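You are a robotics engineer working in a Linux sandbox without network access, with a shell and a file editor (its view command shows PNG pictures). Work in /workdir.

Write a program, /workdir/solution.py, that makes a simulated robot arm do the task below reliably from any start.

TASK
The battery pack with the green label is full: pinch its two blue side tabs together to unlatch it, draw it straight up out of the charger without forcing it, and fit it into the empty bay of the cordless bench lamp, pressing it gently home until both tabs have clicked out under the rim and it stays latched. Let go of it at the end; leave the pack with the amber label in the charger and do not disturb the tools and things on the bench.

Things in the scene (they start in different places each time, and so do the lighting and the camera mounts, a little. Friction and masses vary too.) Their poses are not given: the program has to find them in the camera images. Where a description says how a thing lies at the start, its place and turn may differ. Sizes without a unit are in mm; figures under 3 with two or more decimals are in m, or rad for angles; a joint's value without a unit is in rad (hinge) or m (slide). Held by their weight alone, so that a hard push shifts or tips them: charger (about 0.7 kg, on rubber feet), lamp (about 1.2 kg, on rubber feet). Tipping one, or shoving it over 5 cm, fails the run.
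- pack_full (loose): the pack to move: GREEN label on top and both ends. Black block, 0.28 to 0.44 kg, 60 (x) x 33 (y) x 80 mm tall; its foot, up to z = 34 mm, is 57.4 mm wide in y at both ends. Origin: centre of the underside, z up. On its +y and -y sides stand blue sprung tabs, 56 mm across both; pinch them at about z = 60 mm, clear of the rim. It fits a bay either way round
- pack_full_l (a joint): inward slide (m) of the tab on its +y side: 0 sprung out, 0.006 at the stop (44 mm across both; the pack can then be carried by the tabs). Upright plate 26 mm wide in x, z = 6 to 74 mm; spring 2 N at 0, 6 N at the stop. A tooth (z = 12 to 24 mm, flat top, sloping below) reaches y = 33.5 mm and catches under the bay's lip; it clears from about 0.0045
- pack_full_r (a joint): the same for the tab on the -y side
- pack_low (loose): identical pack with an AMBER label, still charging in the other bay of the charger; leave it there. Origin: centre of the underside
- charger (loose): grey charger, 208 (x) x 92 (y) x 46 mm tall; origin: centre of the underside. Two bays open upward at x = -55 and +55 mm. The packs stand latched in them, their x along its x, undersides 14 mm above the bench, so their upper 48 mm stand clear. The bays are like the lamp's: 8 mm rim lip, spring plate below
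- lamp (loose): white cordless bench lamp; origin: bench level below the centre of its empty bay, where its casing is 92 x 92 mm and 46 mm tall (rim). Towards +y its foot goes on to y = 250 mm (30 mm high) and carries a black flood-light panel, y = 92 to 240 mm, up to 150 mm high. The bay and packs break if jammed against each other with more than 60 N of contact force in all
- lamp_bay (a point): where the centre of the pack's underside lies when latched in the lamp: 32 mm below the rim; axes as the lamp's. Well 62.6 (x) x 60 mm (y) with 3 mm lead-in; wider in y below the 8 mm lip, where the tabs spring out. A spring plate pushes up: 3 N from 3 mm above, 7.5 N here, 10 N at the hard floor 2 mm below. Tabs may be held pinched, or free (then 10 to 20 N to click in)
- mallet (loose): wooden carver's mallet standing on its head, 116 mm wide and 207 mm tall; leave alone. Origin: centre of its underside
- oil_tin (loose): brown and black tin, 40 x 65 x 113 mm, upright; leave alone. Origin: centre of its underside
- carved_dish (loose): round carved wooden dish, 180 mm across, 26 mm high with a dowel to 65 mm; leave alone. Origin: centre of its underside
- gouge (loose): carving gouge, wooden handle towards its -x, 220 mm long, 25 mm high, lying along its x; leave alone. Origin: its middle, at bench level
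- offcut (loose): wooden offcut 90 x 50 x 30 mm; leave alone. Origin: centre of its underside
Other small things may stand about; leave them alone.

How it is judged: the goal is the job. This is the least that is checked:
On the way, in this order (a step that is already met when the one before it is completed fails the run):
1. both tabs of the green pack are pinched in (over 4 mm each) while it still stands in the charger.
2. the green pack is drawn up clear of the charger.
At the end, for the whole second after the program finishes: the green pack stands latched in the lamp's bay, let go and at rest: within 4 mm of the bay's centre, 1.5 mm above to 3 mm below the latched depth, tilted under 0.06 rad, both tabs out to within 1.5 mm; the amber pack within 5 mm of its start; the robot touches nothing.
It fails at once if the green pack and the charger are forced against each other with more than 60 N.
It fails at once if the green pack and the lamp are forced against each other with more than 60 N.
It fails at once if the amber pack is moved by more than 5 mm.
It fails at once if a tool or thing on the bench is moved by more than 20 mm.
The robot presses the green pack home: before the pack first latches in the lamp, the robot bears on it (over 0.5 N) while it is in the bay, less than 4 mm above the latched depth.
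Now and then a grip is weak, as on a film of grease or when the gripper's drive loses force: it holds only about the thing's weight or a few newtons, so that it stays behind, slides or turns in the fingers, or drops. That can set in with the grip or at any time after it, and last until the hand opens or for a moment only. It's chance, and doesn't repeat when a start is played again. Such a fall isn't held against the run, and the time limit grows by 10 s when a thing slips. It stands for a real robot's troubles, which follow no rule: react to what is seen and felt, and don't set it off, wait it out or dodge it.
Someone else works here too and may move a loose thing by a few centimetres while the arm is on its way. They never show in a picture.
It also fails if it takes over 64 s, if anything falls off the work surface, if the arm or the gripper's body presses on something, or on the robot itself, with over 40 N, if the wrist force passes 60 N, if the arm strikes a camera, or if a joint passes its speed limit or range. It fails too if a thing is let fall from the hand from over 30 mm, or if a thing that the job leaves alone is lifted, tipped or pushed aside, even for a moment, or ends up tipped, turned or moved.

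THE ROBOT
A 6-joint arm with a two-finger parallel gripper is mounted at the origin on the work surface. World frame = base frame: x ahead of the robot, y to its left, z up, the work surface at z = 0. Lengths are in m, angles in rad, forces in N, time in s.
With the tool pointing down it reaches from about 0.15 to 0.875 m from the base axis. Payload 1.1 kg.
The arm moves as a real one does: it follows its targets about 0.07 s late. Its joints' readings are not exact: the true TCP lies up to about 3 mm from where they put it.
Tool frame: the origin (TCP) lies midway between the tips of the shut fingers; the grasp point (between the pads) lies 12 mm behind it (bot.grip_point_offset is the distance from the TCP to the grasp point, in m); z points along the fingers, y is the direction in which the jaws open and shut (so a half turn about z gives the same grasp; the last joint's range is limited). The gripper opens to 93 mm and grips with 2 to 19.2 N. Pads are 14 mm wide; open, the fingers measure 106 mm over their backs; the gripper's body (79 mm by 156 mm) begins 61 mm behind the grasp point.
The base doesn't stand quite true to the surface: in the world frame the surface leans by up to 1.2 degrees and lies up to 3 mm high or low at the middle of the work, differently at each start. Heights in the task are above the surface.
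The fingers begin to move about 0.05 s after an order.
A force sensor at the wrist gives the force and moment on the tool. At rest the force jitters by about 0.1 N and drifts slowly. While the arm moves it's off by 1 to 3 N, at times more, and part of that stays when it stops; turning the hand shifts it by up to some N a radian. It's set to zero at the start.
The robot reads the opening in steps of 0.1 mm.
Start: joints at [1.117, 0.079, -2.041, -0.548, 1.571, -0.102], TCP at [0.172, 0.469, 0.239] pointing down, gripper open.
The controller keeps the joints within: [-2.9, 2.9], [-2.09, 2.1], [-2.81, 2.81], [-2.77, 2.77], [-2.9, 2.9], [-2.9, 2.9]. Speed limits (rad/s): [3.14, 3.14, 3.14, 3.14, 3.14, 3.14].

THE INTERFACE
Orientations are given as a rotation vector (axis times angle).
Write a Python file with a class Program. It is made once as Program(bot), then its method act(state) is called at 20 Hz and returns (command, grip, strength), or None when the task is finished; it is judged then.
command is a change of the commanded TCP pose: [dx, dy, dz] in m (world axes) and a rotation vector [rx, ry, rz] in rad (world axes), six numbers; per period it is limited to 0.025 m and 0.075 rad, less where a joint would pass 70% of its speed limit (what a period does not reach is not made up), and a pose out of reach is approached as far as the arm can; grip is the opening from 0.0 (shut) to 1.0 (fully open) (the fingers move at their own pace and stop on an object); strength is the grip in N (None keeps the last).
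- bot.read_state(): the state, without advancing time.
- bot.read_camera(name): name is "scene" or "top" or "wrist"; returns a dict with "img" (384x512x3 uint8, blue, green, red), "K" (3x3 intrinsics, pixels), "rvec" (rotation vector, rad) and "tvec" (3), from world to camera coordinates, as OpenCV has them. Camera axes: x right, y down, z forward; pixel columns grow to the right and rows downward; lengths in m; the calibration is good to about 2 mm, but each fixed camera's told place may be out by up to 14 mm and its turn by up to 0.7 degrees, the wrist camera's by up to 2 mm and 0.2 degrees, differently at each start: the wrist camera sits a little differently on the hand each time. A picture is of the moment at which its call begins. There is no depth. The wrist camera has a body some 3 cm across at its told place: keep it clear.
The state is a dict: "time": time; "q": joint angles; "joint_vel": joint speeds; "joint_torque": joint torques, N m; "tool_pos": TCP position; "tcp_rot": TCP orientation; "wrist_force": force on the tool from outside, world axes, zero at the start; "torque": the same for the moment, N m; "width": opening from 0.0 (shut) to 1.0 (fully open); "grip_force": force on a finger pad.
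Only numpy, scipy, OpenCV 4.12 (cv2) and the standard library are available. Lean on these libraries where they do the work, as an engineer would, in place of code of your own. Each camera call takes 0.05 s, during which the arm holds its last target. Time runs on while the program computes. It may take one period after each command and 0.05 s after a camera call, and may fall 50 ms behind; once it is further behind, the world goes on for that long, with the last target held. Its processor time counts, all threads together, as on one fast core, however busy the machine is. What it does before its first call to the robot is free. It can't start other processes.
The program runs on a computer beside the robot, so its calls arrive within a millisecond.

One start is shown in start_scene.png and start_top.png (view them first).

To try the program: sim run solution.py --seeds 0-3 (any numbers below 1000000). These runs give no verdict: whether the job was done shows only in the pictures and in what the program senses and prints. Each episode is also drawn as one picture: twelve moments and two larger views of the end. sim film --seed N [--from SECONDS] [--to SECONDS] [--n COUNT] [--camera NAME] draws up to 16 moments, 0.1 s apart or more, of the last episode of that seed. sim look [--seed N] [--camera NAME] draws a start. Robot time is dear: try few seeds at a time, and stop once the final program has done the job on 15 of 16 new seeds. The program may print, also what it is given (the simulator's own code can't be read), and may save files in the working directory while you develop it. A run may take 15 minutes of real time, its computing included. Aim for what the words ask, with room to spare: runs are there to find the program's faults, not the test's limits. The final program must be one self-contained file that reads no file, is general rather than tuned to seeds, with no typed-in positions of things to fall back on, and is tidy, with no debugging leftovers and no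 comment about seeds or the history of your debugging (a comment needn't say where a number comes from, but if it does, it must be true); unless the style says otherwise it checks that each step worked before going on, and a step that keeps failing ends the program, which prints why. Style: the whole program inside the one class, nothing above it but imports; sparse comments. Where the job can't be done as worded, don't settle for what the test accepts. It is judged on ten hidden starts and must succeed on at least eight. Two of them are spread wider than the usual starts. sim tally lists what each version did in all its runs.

View /workdir/start_scene.png

View /workdir/start_top.png

```bash
cd /workdir; ls -la; sim --help; sim run --help; sim look --help; sim film --help; nproc; python3 -V
```

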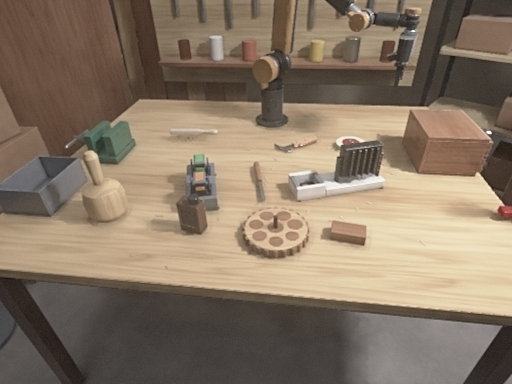

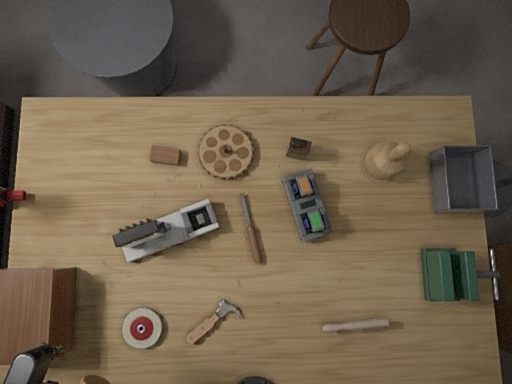

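```text
total 524
drwxr-xr-x  3 agent agent   4096 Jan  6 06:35 .
drwxr-xr-x 23 root  root    4096 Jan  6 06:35 ..
drwxr-xr-x  2 agent agent   4096 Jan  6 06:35 pics
-rw-r--r--  1 agent agent 252789 Jan  1  1970 start_scene.png
-rw-r--r--  1 agent agent 266980 Jan  1  1970 start_top.png
usage: sim [-h] {run,look,film,tally} ...

positional arguments:
  {run,look,film,tally}

options:
  -h, --help            show this help message and exit
usage: sim run [-h] [--seeds SEEDS] [--film] program

positional arguments:
  program

options:
  -h, --help     show this help message and exit
  --seeds SEEDS
  --film
usage: sim look [-h] [--seed SEED] [--camera CAMERA]

options:
  -h, --help       show this help message and exit
  --seed SEED
  --camera CAMERA
usage: sim film [-h] [--seed SEED] [--from START] [--to STOP] [--n N]
                [--camera CAMERA]

options:
  -h, --help       show this help message and exit
  --seed SEED
  --from START
  --to STOP
  --n N
  --camera CAMERA
4
Python 3.13.15
```

```bash
cd /workdir; for s in 0 1 2; do sim look --seed $s; done; sim look --seed 0 --camera wrist; ls -la pics; sim tally
```

```text
picture: /workdir/pics/look_1.png
picture: /workdir/pics/look_2.png
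picture: /workdir/pics/look_3.png
picture: /workdir/pics/look_4.png
total 1016
drwxr-xr-x 2 agent agent   4096 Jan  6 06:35 .
drwxr-xr-x 3 agent agent   4096 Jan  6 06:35 ..
-rw-r--r-- 1 agent agent 257302 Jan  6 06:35 look_1.png
-rw-r--r-- 1 agent agent 249752 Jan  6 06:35 look_2.png
-rw-r--r-- 1 agent agent 260265 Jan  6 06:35 look_3.png
-rw-r--r-- 1 agent agent 261621 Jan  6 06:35 look_4.png
no runs yet
```

```bash
cd /workdir; for s in 0 1 2 3 4 5 6 7 8; do sim look --seed $s --camera top; done; python3 -c "
import cv2,numpy as np
im=[cv2.imread(f'pics/look_{i}.png') for i in range(5,14)]
cv2.imwrite('m.png',np.vstack([np.hstack(im[i*3:i*3+3]) for i in range(3)]))
im=[cv2.imread(f'pics/look_{i}.png') for i in range(1,5)]
cv2.imwrite('m2.png',np.vstack([np.hstack(im[i*2:i*2+2]) for i in range(2)]))
"
```

View /workdir/m.png

View /workdir/m2.png

```text
picture: /workdir/pics/look_5.png
picture: /workdir/pics/look_6.png
picture: /workdir/pics/look_7.png
picture: /workdir/pics/look_8.png
picture: /workdir/pics/look_9.png
picture: /workdir/pics/look_10.png
picture: /workdir/pics/look_11.png
picture: /workdir/pics/look_12.png
picture: /workdir/pics/look_13.png
```

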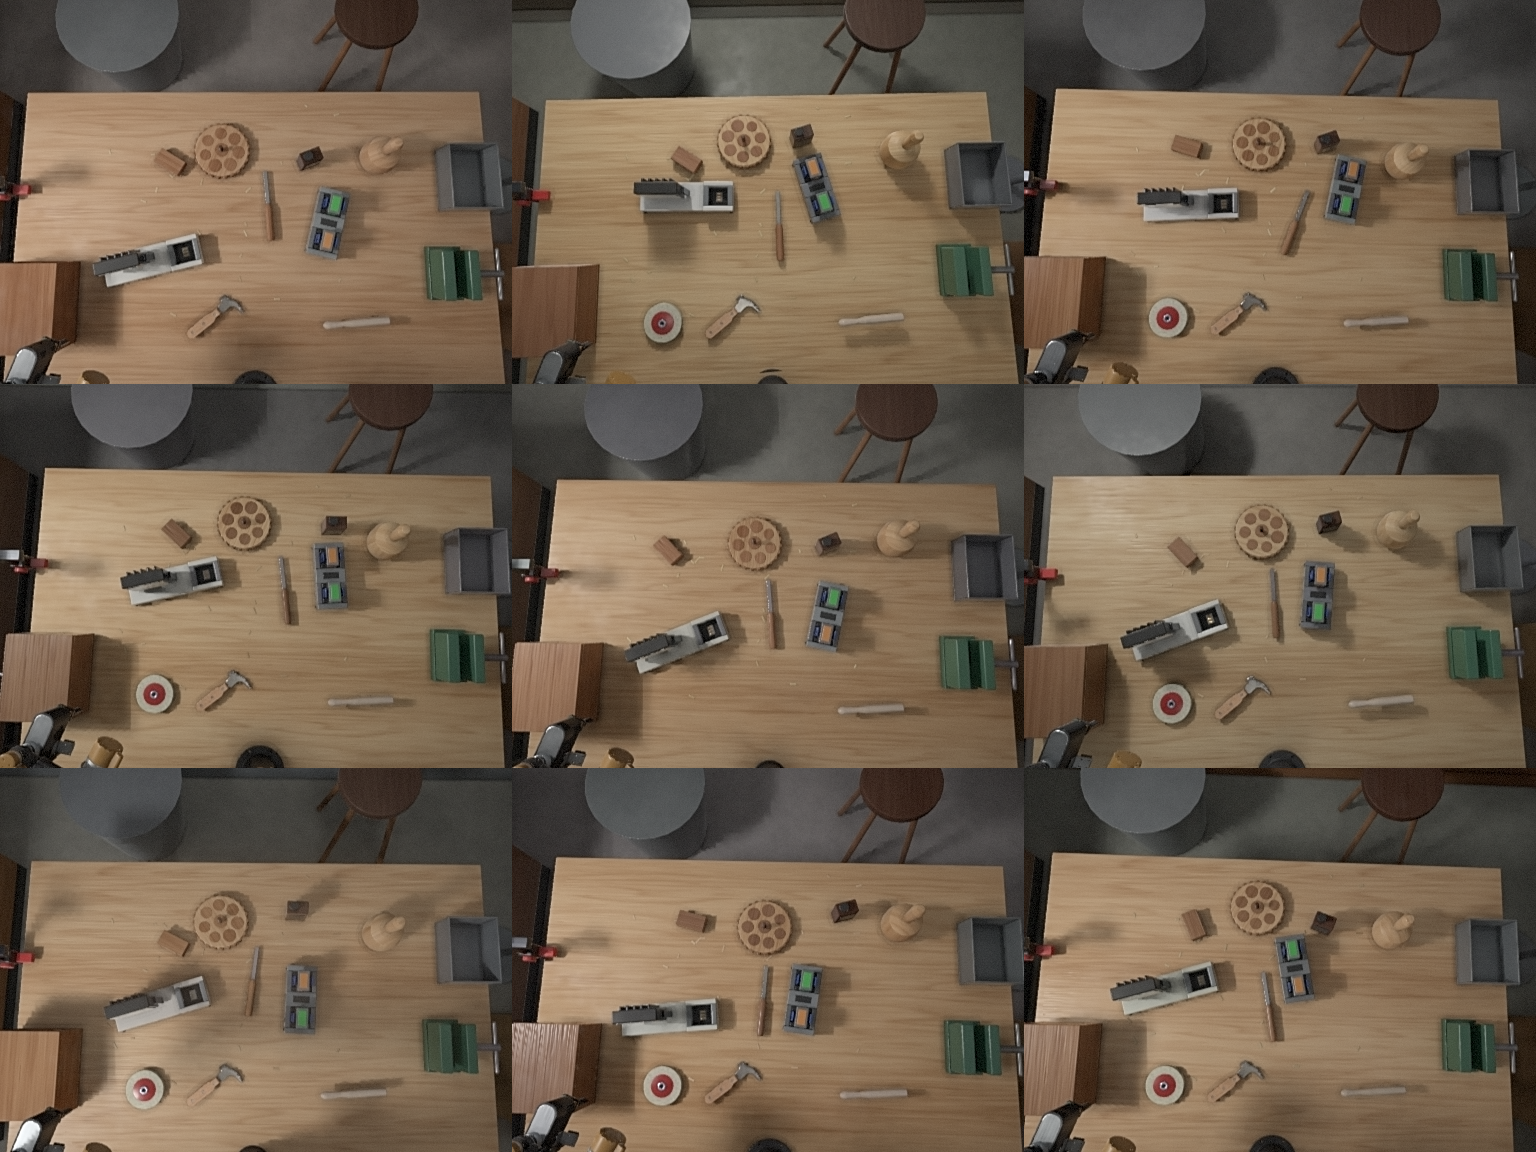

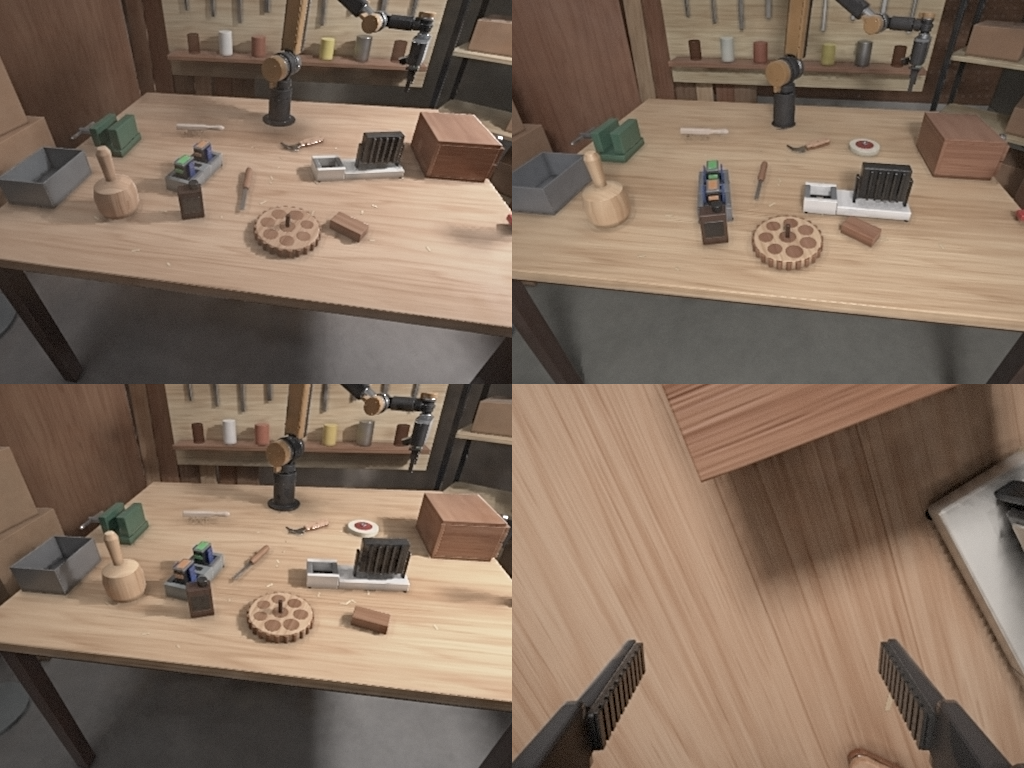

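```bash
cd /workdir; mkdir -p d; cat > probe.py <<'E'
import numpy as np, cv2, pickle
from scipy.spatial.transform import Rotation as R
np.set_printoptions(precision=4,suppress=True)
class Program:
    def __init__(s,bot):
        s.bot=bot
    def act(s,st):
        print(st, s.bot.grip_point_offset, [a for a in dir(s.bot) if a[0]!='_'])
        Rt=R.from_rotvec(st['tcp_rot']).as_matrix(); print(Rt)
        for n in ['scene','top','wrist']:
            c=s.bot.read_camera(n); Rc=R.from_rotvec(np.ravel(c['rvec'])).as_matrix(); p=-Rc.T@np.ravel(c['tvec'])
            print(n,c['K'],p,Rc.T, c.keys())
        print('in tool',Rt.T@(p-st['tool_pos']),Rt.T@Rc.T)
        return None
E
sim run probe.py --seeds 0
```

```text
seed 0: ran (1.45 s)
  peaks (forces smoothed over 0.04 s; joint_speed as a share of its limit): {'wrist_N': 0.01, 'joint_speed': 0.0}
  printed:
    {'time': 0.0, 'q': array([ 1.1167,  0.0793, -2.0405, -0.5476,  1.5708, -0.1023]), 'joint_vel': array([ 0.0012, -0.0009, -0.0024, -0.0016, -0.0018,  0.0001]), 'joint_torque': array([ -0.0211, -10.0721,   9.4686,  -1.661 ,  -0.0069,   0.0039]), 'tool_pos': array([0.1722, 0.4692, 0.2381]), 'tcp_rot': array([ 2.5754,  1.7981, -0.0019]), 'wrist_force': array([0., 0., 0.]), 'torque': array([-0.    , -0.0004,  0.0003]), 'grip_force': 0.0, 'width': 1.0003221649484537} 0.0115 ['MotionError', 'grip_point_offset', 'read_camera', 'read_state']
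    [[ 0.3446  0.9388 -0.0006]
     [ 0.9388 -0.3446 -0.0012]
     [-0.0014 -0.0001 -1.    ]]
    scene [[330.576    0.     258.9758]
     [  0.     330.576  190.1483]
     [  0.       0.       1.    ]] [1.4076 0.1147 0.6265] [[-0.1503  0.5691 -0.8084]
     [ 0.9884  0.1059 -0.1092]
     [ 0.0235 -0.8154 -0.5784]] dict_keys(['img', 'K', 'rvec', 'tvec'])
    top [[370.465    0.     257.4948]
     [  0.     370.465  191.7773]
     [  0.       0.       1.    ]] [ 0.4651 -0.0199  1.1795] [[-0.013  -0.9911  0.1324]
     [-0.9999  0.0142  0.008 ]
     [-0.0098 -0.1323 -0.9912]] dict_keys(['img', 'K', 'rvec', 'tvec'])
    wrist [[396.4538   0.     252.9116]
     [  0.     396.4538 187.9409]
     [  0.       0.       1.    ]] [0.2004 0.5406 0.3806] [[ 0.9387 -0.3294 -0.1014]
     [-0.3447 -0.8978 -0.2741]
     [-0.0008  0.2923 -0.9563]] dict_keys(['img', 'K', 'rvec', 'tvec'])
    in tool [ 0.0765  0.0018 -0.1426] [[-0.0001 -0.9567 -0.291 ]
     [ 1.      0.0001 -0.0006]
     [ 0.0006 -0.291   0.9567]]
1 run
```

```bash
cd /workdir; python3 -c "
import cv2,numpy as np
im=[cv2.resize(cv2.imread(f'pics/look_{i}.png')[130:300,80:370],None,fx=3,fy=3,interpolation=cv2.INTER_CUBIC) for i in (5,6,11,13)]
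cv2.imwrite('m.png',np.vstack([np.hstack(im[i*2:i*2+2]) for i in range(2)]))
"
```

View /workdir/m.png

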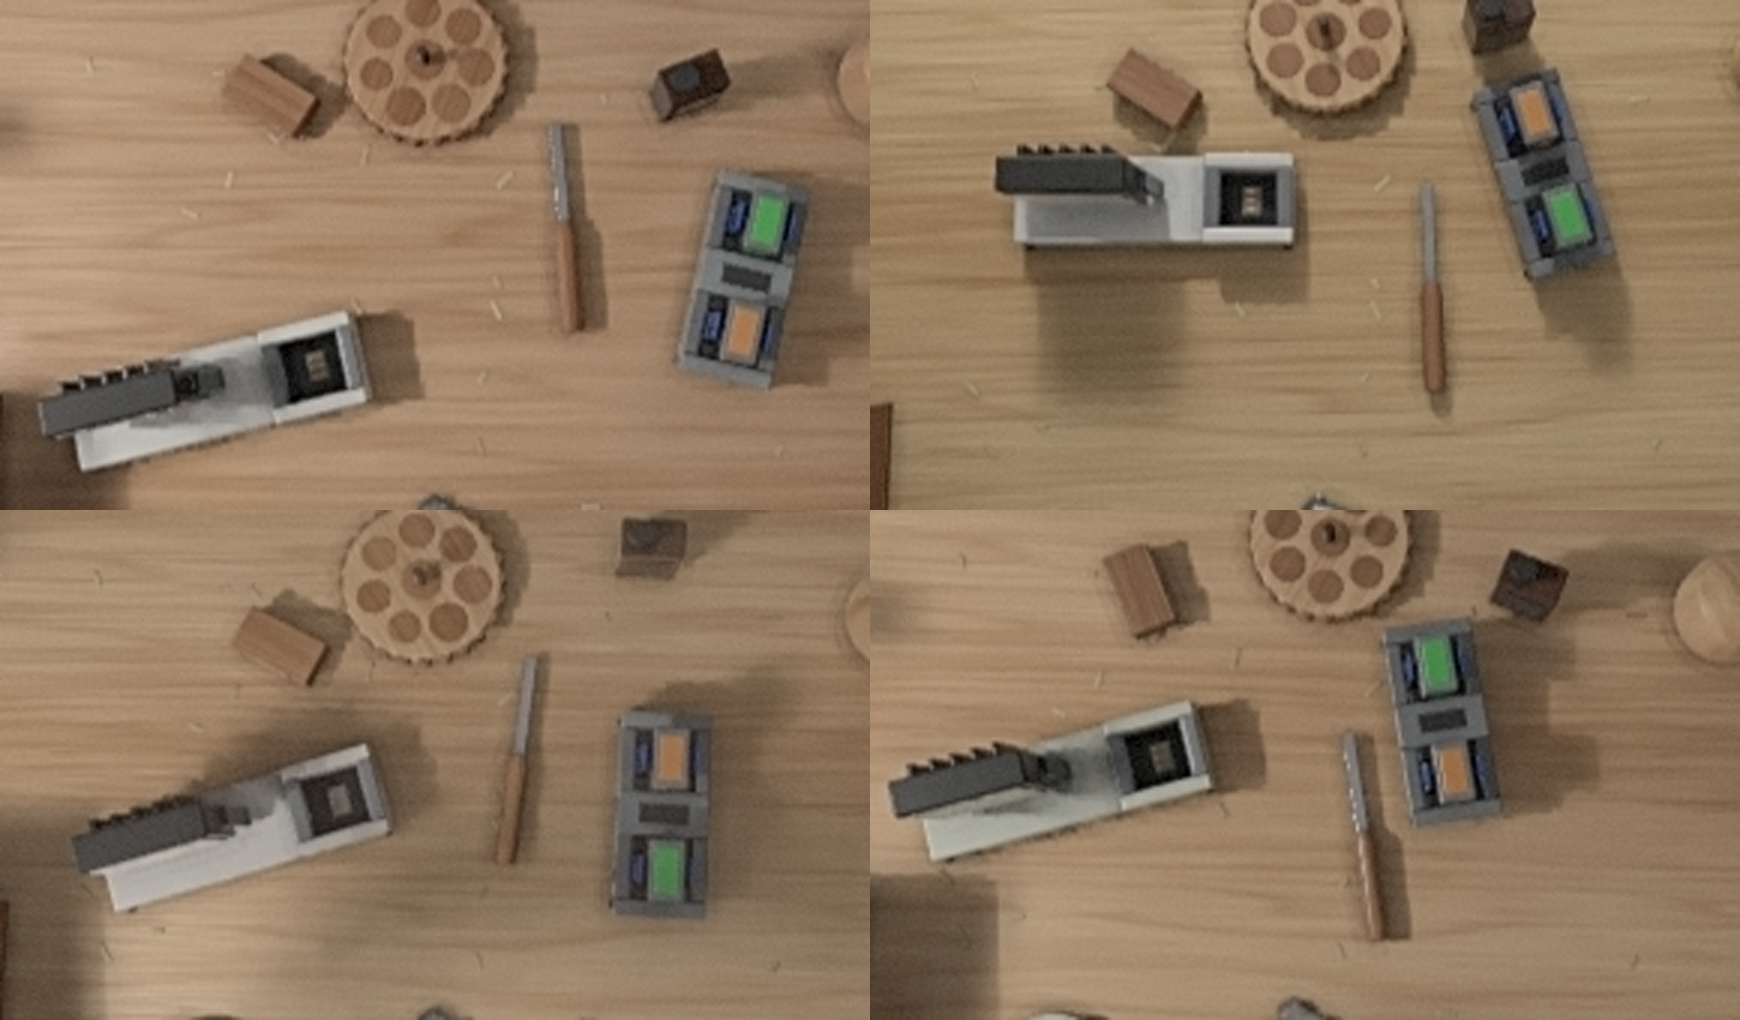

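```bash
cd /workdir; cat > probe.py <<'E'
import numpy as np, cv2, pickle
from scipy.spatial.transform import Rotation as R
np.set_printoptions(precision=4,suppress=True)
class Program:
    def __init__(s,bot):
        s.bot=bot; s.g=s.run(); s.log=[]
    def act(s,st):
        s.st=st
        return next(s.g,None)
    def snap(s,n):
        st=s.bot.read_state(); c=s.bot.read_camera(n); s.log.append((n,c,st)); return c
    def bp(s,c,u,z):
        Rc=R.from_rotvec(np.ravel(c['rvec'])).as_matrix(); p=-Rc.T@np.ravel(c['tvec'])
        d=Rc.T@np.linalg.inv(c['K'])@[u[0],u[1],1]; return p+d*(z-p[2])/d[2]
    def go(s,p,yaw):
        r=R.from_euler('z',yaw)*R.from_rotvec([np.pi,0,0])
        dp=np.array(p)-s.p; dr=(r*s.r.inv()).as_rotvec()
        n=int(max(np.linalg.norm(dp)/.012,np.linalg.norm(dr)/.04,6))
        f=np.diff((1-np.cos(np.linspace(0,np.pi,n+1)))/2)
        for k in f: yield np.r_[dp*k,dr*k],1.,10.
        for k in range(6): yield np.zeros(6),1.,10.
        s.p=np.array(p); s.r=r
        print(s.st['time'],s.st['tool_pos']-s.p,(R.from_rotvec(s.st['tcp_rot'])*r.inv()).as_rotvec(),s.st['wrist_force'],s.st['q'])
    def run(s):
        s.p=s.st['tool_pos'].copy(); s.r=R.from_rotvec(s.st['tcp_rot'])
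        c=s.snap('top'); s.snap('scene')
        g=s.bp(c,(336,203),.094); a=s.bp(c,(328,240),.094); b=s.bp(c,(184,252),.046); e=s.bp(c,(110,273),.03)
        yg=np.arctan2(*(g-a)[1::-1]); yl=np.arctan2(*(e-b)[1::-1])-np.pi/2
        print(g,a,b,yg,yl)
        for z in (.24,.18,.12):
            yield from s.go([b[0],b[1],z],yl); s.snap('wrist')
        yield from s.go([b[0],b[1],.22],yl)
        for z in (.22,.16,.12):
            yield from s.go([g[0],g[1],z],yg); s.snap('wrist')
        s.snap('top'); s.snap('scene')
        pickle.dump(s.log,open('d/p0.pkl','wb'))
E
sim run probe.py --seeds 0; python3 -c "
import pickle,cv2,numpy as np
L=pickle.load(open('d/p0.pkl','rb'))
im=[c['img'] for n,c,s in L[2:]]
im.append(im[0]*0)
cv2.imwrite('m.png',np.vstack([np.hstack(im[i*3:i*3+3]) for i in range(3)]))
"
```

View /workdir/m.png

```text
seed 0: ran (8.95 s)
  peaks (forces smoothed over 0.04 s; joint_speed as a share of its limit): {'wrist_N': 1.98, 'joint_speed': 0.37}
  printed:
    [ 0.5736 -0.2413  0.094 ] [ 0.4661 -0.2138  0.094 ] [0.4358 0.2141 0.046 ] -0.2511895461331389 0.25993929455304854
    1.9 [ 0.0001 -0.0002  0.0007] [ 0.0006 -0.0021 -0.0007] [ 3.5864 -2.219  -0.1555] [ 0.351   0.0395 -2.0767 -0.5475  1.5706  0.0917]
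    2.55 [0.0002 0.0002 0.0003] [ 0.0002 -0.001  -0.0001] [ 3.3167 -2.6986 -0.3076] [ 0.3516  0.1472 -2.1574 -0.7348  1.5706  0.0917]
    3.2 [0.0004 0.0002 0.001 ] [ 0.0007 -0.0026 -0.0001] [ 3.3501 -2.7939 -0.0847] [ 0.3516  0.283  -2.213  -0.9278  1.5705  0.0917]
    3.95 [0.0002 0.0003 0.0009] [ 0.0006 -0.0025  0.0001] [ 3.2853 -2.3937 -0.2419] [ 0.3518  0.0717 -2.1059 -0.6094  1.5705  0.0917]
    6.2 [-0.0002  0.0001  0.0003] [-0.0005 -0.0011 -0.0003] [ 3.7963 -4.7949  0.0422] [-0.4805  0.3838 -1.7068 -0.5211  1.5709 -0.229 ]
    6.85 [0.     0.     0.0001] [-0.0002 -0.0008 -0.0003] [ 4.0313 -4.867   0.1949] [-0.4805  0.4709 -1.7685 -0.6694  1.571  -0.229 ]
    7.5 [ 0.0001 -0.      0.0003] [-0.0005 -0.0015 -0.0003] [ 3.8207 -5.2315 -0.1141] [-0.4805  0.5386 -1.7965 -0.7659  1.571  -0.229 ]
seed 0 drawn, picture: /workdir/pics/film_2_0.png
1 run
```

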